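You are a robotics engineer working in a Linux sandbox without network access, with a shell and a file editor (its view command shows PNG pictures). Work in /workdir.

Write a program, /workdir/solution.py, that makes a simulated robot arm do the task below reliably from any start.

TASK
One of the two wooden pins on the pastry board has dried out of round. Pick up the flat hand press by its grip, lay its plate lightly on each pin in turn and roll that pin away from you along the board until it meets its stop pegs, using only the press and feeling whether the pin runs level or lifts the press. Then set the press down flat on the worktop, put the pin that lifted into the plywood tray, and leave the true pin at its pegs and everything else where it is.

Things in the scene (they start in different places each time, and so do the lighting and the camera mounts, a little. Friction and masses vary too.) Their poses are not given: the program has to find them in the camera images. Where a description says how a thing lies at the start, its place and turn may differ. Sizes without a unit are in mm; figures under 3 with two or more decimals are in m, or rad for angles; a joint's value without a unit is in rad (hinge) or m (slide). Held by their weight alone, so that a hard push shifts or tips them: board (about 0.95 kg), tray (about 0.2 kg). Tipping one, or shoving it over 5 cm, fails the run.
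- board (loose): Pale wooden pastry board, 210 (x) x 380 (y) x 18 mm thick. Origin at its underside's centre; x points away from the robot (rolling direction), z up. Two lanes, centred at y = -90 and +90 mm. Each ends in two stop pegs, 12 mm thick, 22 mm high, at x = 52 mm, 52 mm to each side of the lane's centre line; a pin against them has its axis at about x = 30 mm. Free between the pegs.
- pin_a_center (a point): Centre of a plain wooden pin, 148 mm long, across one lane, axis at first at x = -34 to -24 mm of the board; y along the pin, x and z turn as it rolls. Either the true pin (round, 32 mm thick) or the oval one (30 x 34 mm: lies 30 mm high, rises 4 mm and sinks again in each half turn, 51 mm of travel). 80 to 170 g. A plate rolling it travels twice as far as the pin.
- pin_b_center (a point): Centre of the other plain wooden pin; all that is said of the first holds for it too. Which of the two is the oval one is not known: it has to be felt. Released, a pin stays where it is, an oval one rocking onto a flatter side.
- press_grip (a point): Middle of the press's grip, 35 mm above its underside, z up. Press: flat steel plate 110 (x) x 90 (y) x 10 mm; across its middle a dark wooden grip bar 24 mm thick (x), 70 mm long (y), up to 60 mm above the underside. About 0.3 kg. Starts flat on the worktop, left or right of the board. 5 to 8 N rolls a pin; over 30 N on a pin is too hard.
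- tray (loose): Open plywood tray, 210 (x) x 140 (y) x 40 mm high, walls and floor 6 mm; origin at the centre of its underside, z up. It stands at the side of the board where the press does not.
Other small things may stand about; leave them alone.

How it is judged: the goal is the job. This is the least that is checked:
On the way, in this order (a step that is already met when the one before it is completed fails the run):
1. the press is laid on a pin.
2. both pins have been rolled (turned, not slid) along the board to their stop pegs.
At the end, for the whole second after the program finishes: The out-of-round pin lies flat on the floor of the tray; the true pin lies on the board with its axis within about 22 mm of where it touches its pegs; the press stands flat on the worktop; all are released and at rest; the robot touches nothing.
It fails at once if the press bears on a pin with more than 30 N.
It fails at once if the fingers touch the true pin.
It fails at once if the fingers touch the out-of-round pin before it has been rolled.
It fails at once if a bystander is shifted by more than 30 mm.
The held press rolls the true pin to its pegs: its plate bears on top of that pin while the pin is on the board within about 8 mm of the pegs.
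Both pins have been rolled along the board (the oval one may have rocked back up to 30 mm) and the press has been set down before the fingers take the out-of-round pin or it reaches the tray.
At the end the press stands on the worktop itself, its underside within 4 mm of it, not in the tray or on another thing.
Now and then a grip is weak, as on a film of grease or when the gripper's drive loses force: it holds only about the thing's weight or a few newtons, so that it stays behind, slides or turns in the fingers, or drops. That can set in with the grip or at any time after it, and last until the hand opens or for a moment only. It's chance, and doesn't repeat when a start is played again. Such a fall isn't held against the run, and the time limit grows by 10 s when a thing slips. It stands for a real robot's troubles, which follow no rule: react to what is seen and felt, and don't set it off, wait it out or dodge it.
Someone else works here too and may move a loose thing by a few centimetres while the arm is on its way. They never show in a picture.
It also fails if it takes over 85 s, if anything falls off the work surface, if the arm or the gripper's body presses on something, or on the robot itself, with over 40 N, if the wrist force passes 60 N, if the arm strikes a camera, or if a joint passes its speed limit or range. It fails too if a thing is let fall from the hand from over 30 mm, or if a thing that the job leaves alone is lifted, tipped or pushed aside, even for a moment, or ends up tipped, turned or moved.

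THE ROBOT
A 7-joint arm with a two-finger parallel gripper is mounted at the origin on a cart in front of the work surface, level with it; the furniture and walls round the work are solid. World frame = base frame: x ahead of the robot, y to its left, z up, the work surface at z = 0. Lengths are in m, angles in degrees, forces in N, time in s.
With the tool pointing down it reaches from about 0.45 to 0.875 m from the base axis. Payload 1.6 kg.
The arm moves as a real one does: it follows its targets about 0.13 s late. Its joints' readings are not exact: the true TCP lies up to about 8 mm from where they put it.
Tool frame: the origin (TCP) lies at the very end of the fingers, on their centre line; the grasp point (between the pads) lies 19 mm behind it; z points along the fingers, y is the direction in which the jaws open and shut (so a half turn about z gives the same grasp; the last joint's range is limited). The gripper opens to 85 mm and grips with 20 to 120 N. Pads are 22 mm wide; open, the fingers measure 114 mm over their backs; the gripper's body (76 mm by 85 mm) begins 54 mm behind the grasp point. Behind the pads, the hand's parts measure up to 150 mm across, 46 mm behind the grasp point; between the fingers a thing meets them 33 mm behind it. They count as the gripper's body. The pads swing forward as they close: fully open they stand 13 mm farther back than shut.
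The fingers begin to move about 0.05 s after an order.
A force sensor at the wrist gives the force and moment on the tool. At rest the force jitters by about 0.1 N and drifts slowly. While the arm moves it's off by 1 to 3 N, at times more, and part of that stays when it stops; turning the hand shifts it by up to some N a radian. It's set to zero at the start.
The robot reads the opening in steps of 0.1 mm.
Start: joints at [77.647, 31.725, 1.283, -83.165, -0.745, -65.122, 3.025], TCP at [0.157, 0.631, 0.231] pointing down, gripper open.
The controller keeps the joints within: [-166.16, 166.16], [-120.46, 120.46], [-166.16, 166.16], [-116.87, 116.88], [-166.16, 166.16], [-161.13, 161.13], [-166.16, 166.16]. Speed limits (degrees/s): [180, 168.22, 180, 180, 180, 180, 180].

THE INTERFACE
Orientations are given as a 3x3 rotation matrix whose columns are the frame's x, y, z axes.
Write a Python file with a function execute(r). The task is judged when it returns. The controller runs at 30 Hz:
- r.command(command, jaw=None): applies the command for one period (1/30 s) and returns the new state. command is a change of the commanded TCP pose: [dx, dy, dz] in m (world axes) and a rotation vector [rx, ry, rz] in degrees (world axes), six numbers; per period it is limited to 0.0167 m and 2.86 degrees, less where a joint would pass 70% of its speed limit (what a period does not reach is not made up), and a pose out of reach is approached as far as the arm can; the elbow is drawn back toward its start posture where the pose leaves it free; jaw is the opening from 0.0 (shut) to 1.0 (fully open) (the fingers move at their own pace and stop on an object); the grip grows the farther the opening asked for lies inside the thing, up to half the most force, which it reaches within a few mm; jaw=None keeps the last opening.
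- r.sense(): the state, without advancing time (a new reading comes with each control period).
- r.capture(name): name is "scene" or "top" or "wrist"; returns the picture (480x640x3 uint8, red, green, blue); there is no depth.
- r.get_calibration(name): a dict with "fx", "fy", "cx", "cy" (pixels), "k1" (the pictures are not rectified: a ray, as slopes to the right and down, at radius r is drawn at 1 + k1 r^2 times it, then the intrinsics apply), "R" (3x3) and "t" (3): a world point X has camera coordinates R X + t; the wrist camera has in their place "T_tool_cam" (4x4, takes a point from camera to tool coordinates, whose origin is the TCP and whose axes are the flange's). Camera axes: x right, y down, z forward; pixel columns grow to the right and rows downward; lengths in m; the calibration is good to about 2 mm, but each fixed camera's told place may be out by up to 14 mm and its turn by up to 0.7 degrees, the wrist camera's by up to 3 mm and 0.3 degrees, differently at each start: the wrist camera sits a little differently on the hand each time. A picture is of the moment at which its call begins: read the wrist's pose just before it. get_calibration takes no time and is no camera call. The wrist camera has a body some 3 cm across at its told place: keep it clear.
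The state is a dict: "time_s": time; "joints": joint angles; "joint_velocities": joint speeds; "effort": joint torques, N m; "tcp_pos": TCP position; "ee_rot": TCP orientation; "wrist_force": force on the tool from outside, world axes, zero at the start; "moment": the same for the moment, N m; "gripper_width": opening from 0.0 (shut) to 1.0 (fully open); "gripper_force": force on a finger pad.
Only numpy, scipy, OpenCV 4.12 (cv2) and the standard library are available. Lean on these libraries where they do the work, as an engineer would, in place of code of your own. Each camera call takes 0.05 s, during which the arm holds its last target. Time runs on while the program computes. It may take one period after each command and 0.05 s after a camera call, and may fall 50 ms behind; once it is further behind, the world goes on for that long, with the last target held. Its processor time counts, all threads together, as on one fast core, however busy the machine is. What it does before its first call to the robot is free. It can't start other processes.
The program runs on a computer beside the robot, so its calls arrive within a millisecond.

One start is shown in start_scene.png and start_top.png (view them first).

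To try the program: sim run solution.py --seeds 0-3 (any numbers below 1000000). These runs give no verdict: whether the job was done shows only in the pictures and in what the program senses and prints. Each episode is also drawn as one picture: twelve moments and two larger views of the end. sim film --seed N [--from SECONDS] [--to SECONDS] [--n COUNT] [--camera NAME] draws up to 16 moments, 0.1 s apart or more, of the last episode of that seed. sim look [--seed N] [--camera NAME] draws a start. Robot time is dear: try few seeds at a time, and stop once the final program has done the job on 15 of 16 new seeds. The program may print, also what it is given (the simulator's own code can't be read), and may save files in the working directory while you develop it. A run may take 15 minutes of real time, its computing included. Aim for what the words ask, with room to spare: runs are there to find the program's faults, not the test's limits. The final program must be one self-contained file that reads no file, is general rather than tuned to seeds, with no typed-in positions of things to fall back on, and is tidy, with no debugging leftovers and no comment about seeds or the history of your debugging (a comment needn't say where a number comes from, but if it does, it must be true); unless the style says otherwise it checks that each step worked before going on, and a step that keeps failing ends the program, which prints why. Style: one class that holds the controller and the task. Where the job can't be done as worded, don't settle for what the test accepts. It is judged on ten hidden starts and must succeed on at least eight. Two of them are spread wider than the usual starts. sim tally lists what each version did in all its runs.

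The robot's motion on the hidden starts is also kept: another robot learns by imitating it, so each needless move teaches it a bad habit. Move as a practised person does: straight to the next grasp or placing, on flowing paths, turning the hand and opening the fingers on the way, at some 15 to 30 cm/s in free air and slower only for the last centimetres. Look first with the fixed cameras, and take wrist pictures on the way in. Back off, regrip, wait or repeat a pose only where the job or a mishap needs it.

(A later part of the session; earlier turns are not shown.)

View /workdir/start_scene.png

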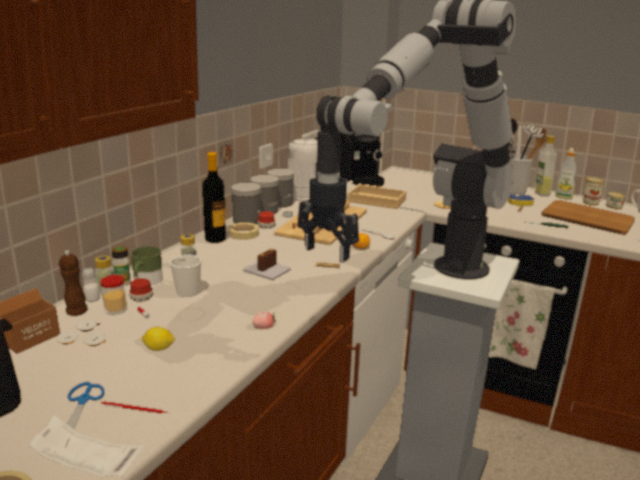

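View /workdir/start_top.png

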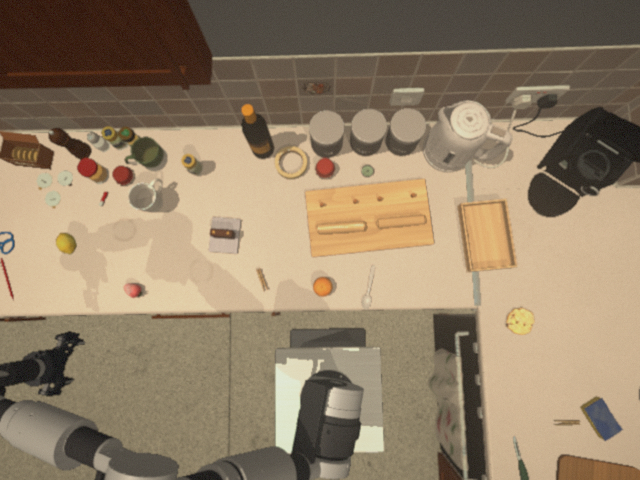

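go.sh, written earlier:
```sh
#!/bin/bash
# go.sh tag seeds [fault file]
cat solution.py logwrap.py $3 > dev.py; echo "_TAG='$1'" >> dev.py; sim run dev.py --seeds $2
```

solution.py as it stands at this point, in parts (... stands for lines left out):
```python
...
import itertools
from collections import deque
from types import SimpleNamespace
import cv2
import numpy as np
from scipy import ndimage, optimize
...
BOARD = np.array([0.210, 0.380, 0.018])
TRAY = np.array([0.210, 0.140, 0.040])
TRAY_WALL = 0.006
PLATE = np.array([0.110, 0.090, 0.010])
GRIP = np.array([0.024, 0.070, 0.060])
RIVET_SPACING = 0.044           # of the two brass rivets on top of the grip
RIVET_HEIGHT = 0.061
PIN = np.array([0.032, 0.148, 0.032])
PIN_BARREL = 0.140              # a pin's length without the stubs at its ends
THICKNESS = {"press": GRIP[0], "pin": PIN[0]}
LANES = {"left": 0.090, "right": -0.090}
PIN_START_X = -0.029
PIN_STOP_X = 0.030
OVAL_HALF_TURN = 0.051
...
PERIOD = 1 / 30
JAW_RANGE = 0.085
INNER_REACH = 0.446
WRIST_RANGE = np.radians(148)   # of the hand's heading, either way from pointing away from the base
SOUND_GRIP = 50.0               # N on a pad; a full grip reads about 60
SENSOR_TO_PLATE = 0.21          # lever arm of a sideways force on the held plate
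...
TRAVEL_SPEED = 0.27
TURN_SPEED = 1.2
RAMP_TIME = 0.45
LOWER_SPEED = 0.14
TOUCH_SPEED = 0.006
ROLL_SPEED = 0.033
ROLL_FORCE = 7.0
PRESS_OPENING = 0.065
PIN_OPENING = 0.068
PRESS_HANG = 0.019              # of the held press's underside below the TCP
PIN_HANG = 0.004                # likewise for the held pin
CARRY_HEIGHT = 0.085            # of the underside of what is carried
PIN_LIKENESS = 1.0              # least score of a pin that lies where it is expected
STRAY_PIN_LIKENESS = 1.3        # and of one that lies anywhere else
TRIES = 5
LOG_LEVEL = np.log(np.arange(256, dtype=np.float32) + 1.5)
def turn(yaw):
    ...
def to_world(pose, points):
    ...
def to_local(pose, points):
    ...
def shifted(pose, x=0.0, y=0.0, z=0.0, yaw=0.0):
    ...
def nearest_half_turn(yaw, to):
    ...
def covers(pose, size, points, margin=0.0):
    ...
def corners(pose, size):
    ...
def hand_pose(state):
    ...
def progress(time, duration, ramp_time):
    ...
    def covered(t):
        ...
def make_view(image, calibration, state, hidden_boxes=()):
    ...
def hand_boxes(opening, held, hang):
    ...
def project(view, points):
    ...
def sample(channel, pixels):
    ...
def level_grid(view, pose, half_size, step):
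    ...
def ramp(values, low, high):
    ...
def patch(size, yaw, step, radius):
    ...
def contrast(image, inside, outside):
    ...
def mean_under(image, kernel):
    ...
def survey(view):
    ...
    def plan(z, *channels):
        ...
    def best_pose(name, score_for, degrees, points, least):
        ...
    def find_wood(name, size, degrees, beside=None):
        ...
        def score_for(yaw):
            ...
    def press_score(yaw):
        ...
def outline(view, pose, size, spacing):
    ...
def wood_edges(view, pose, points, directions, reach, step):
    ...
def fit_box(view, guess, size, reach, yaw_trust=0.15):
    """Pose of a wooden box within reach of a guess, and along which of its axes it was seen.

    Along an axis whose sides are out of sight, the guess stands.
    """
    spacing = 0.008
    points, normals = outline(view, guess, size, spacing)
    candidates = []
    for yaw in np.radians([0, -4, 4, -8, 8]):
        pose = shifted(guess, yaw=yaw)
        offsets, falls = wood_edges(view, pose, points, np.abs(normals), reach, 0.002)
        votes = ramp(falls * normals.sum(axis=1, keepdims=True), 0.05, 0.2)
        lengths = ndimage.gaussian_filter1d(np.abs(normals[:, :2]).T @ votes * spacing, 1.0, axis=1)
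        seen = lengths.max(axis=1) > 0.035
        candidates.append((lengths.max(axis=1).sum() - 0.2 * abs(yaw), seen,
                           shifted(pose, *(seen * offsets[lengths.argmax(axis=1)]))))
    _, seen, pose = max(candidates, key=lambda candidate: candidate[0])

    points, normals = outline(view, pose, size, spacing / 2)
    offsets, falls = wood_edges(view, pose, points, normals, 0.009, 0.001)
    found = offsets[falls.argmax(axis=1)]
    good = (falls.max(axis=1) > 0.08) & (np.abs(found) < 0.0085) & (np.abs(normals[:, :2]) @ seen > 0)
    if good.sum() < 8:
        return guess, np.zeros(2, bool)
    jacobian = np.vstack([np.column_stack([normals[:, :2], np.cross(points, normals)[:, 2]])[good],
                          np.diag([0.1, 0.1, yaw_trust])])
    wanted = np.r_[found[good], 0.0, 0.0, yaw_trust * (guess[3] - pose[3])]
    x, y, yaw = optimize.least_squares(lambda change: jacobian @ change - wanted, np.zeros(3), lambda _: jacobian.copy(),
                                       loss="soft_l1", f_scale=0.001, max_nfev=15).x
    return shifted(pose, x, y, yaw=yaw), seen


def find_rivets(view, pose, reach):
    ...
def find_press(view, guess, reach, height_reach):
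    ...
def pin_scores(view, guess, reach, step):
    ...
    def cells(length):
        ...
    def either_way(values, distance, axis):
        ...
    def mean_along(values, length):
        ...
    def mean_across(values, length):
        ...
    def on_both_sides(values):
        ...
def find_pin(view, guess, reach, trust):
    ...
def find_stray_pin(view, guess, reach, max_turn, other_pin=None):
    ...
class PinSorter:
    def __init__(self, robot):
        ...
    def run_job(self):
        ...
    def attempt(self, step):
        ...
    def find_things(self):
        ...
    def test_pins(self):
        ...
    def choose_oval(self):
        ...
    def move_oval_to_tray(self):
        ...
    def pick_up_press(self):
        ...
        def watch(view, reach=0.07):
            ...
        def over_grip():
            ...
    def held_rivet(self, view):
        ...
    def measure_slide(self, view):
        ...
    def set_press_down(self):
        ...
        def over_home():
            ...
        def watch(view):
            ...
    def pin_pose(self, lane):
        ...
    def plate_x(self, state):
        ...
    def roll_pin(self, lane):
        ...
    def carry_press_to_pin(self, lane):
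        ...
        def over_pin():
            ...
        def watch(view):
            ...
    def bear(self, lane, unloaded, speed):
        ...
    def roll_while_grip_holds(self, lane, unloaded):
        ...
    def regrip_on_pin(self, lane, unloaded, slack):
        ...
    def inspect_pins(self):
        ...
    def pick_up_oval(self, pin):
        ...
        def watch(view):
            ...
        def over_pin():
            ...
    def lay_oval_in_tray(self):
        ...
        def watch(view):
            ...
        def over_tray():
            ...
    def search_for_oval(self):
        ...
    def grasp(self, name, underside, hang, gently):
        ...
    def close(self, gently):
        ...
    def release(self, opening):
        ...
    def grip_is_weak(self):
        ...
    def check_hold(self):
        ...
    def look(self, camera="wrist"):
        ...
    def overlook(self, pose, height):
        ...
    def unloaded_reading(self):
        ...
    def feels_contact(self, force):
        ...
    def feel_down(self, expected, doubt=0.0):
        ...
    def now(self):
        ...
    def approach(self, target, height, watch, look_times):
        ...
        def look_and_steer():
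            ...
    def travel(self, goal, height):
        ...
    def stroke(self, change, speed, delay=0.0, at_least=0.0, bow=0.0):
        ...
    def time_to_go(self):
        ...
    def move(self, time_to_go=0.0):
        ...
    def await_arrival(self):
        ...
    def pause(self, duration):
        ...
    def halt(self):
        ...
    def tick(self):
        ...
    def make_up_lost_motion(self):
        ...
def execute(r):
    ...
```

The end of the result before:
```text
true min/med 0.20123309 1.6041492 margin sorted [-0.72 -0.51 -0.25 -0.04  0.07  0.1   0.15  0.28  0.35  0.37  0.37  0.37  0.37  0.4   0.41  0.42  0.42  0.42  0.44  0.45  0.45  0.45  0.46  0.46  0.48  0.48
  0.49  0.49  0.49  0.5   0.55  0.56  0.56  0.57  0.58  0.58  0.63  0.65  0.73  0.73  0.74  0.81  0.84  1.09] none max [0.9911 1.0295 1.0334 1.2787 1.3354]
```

```bash
cd /workdir && python3 - <<'EOF'
s=open('solution.py').read()
s=s.replace('''    x, y, yaw = optimize.least_squares(lambda change: jacobian @ change - wanted, np.zeros(3), lambda _: jacobian.copy(),
                                       loss="soft_l1", f_scale=0.001, max_nfev=15).x
''','''    x, y, yaw = optimize.least_squares(lambda change: jacobian @ change - wanted, np.zeros(3),
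                                       lambda _: jacobian.copy(), loss="soft_l1", f_scale=0.001, max_nfev=15).x
''')
open('solution.py','w').write(s)
EOF
./go.sh h 8,100,101,102
```

```text
seed 8: ran (35.47 s, 0.18 s of it while the program computed)
  peaks (forces smoothed over 0.04 s; joint_speed as a share of its limit): {'wrist_N': 11.99, 'joint_speed': 0.37}; upsets: ['press was moved 16 mm at 1.7 s']
  printed:
    3.8 s: the grip on the press has gone weak; trying again.
    The right pin lifted the press by 4.2 mm over 110 mm.
    The left pin lifted the press by 0.3 mm over 118 mm.
    The right pin is out of round.
    Done.
    LOG data/h_592762.pkl end 34.1
seed 100: ran (32.47 s, 0.19 s of it while the program computed)
  peaks (forces smoothed over 0.04 s; joint_speed as a share of its limit): {'wrist_N': 16.37, 'joint_speed': 0.31}
  printed:
    The left pin lifted the press by 0.4 mm over 113 mm.
    The right pin lifted the press by 4.2 mm over 119 mm.
    The right pin is out of round.
    Done.
    LOG data/h_812795.pkl end 31.1
seed 101: ran (29.74 s, 0.19 s of it while the program computed)
  peaks (forces smoothed over 0.04 s; joint_speed as a share of its limit): {'wrist_N': 18.33, 'joint_speed': 0.32}
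  printed:
    The right pin lifted the press by 0.5 mm over 117 mm.
    The left pin lifted the press by 4.2 mm over 128 mm.
    The left pin is out of round.
    Done.
    LOG data/h_358150.pkl end 28.3
seed 102: ran (33.68 s, 0.2 s of it while the program computed)
  peaks (forces smoothed over 0.04 s; joint_speed as a share of its limit): {'wrist_N': 12.0, 'joint_speed': 0.3}; upsets: ['press was moved 26 mm at 4.1 s']
  printed:
    The left pin lifted the press by 4.1 mm over 126 mm.
    The right pin lifted the press by 0.2 mm over 130 mm.
    The left pin is out of round.
    Done.
    LOG data/h_885927.pkl end 32.3
seed 8 drawn, picture: /workdir/pics/film_25_8.png
seed 100 drawn, picture: /workdir/pics/film_25_100.png
seed 101 drawn, picture: /workdir/pics/film_25_101.png
seed 102 drawn, picture: /workdir/pics/film_25_102.png
4 run
```

View /workdir/pics/film_25_8.png

```bash
cd /workdir && cat > ends.py <<'EOF'
import sys,pickle,cv2,numpy as np
from solution import *
T=[]
for f in sys.argv[1:]:
    d=pickle.load(open(f,'rb')); row=[]
    for k in (0,-1):
        im=d['pics'][k][2][...,::-1]; row.append(cv2.resize(im[80:420],None,fx=1.2,fy=1.2,interpolation=cv2.INTER_CUBIC))
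    T.append(np.hstack(row))
cv2.imwrite('m.png',np.vstack(T))
EOF
python3 ends.py data/h_592762.pkl data/h_812795.pkl data/h_358150.pkl data/h_885927.pkl
```

View /workdir/m.png

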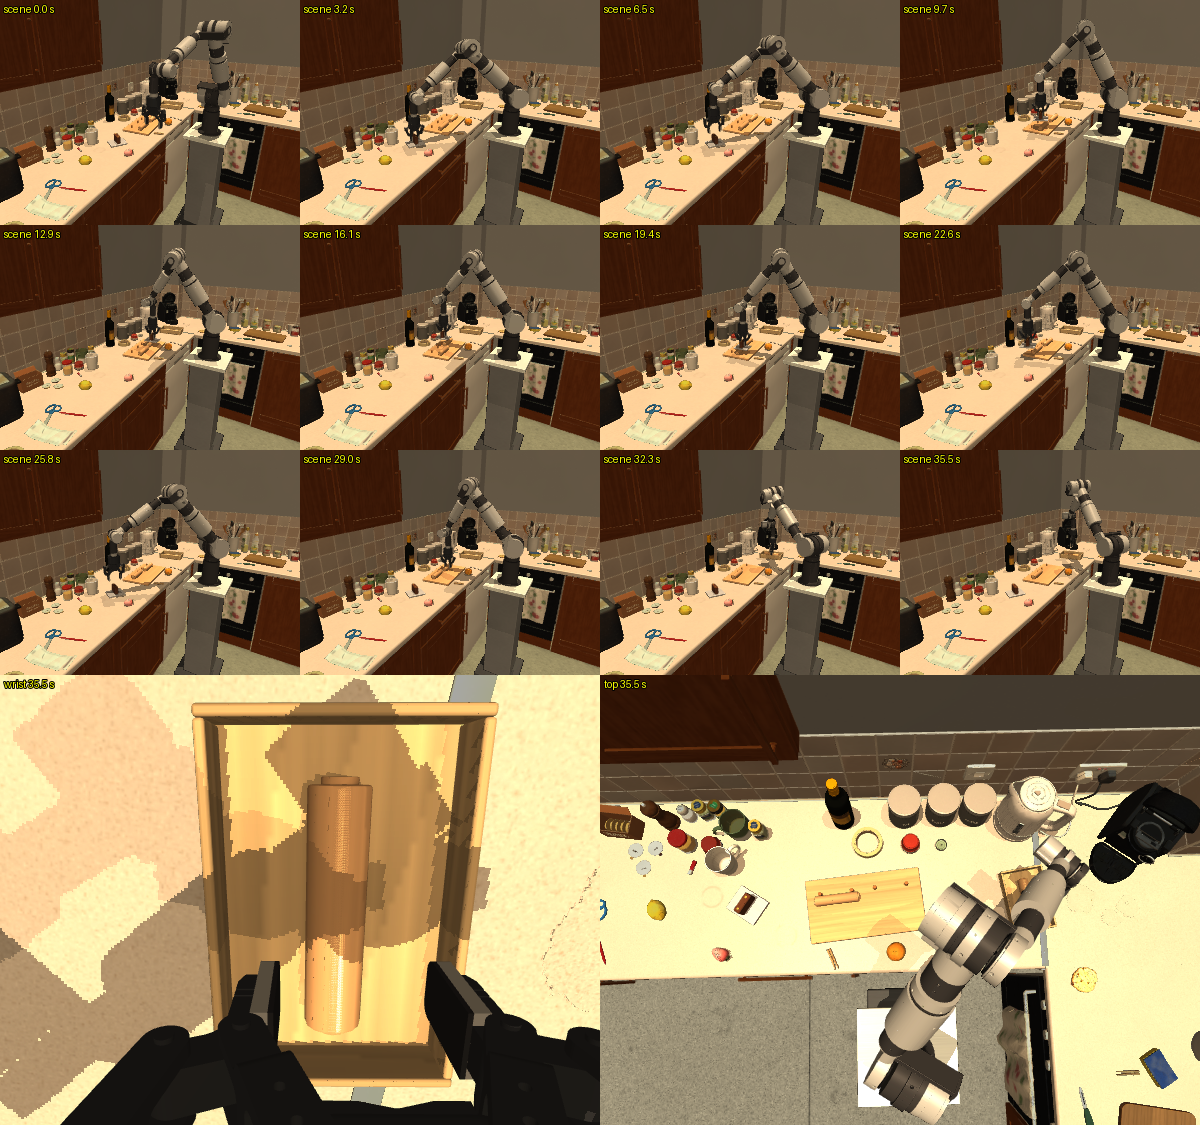

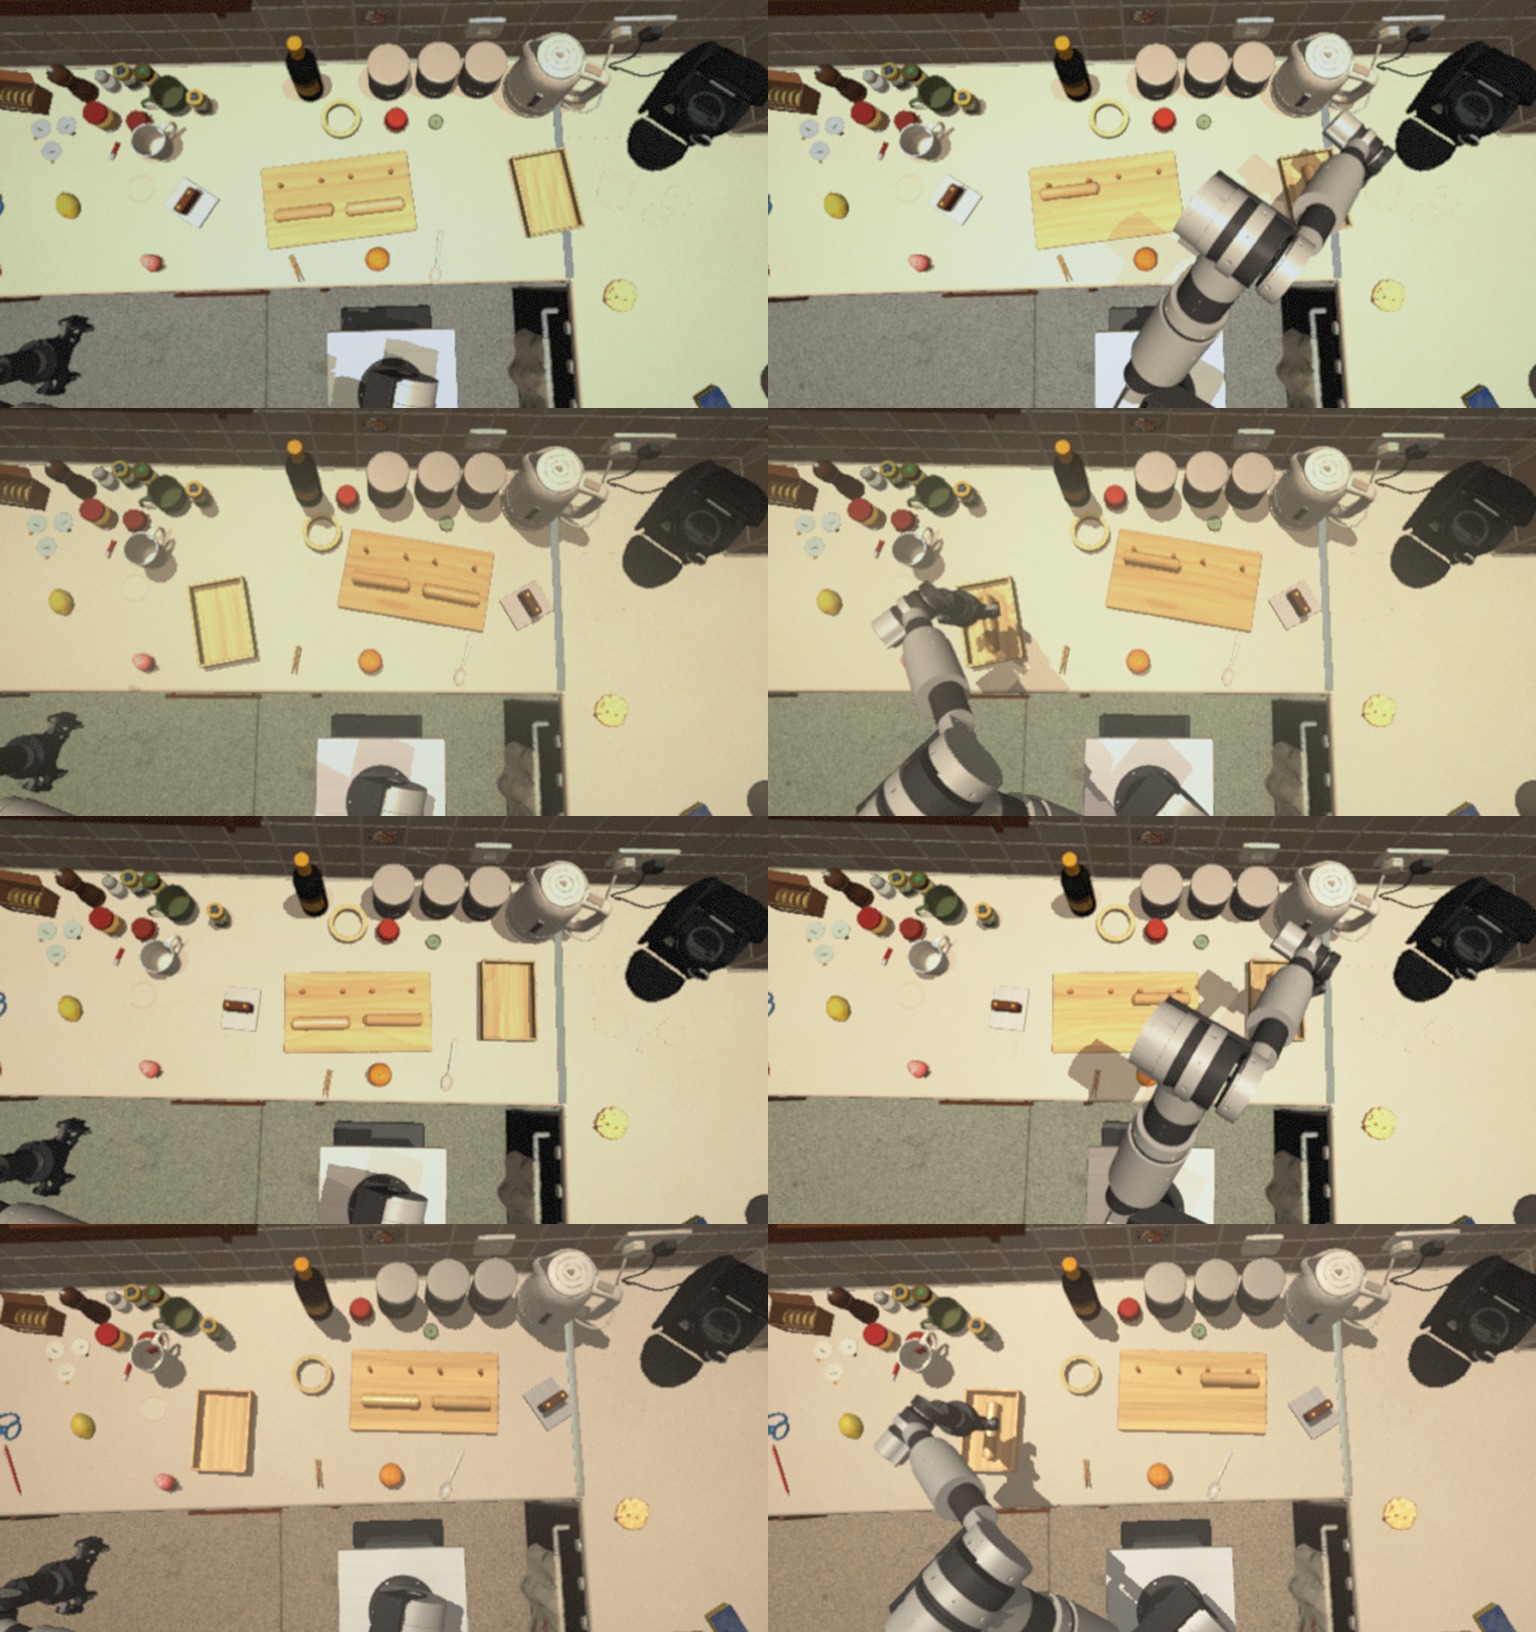

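```bash
cd /workdir && python3 show2.py data/h_812795.pkl >/dev/null && cp mt.png mt1.png && cp mp.png mp1.png && python3 show2.py data/h_592762.pkl > /dev/null && cat show2.py | head -60
```

View /workdir/mt1.png

View /workdir/mt.png

```text
import sys
from show import *
from solution import *
from t10 import draw
def annotate(d,n=5,sc=.62):
    ims=[]
    for k,(nm,s,im) in enumerate(d['pics']):
        v=make_view(im,d['cal'][nm],s); im=im[...,::-1].copy(); txt=''
        for kk,name,a,out in d['calls']:
            if kk!=k: continue
            if name=='fit_box':
                txt+=' %s'%''.join('xy'[i] if out[1][i] else '-' for i in (0,1)); draw(im,v,out[0],a[1],a[1][2],(255,0,0))
            elif out is None: txt+=' no'+name[5:]
            elif name=='find_press': draw(im,v,out,PLATE,.01,(0,0,255))
            else: draw(im,v,out,(.032,.14),.016,(255,0,255))
        im=cv2.resize(im,None,fx=sc,fy=sc,interpolation=cv2.INTER_AREA); cv2.putText(im,'%d: %.1f z%.3f%s'%(k,s['time_s'],s['tcp_pos'][2],txt),(3,14),0,.5,(0,0,255),2); ims.append(im)
    while len(ims)%n: ims.append(ims[0]*0)
    return np.vstack([np.hstack(ims[i:i+n]) for i in range(0,len(ims),n)])
if __name__=='__main__':
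    d=load(sys.argv[1]); cv2.imwrite('mp.png',annotate(d)); r=[float(x) for x in sys.argv[2:]] or [0,d['t'][-1]/2,d['t'][-1]/2,99]
    cv2.imwrite('mt.png',np.hstack([traces(d,*r[i:i+2]) for i in range(0,len(r),2)]))
```

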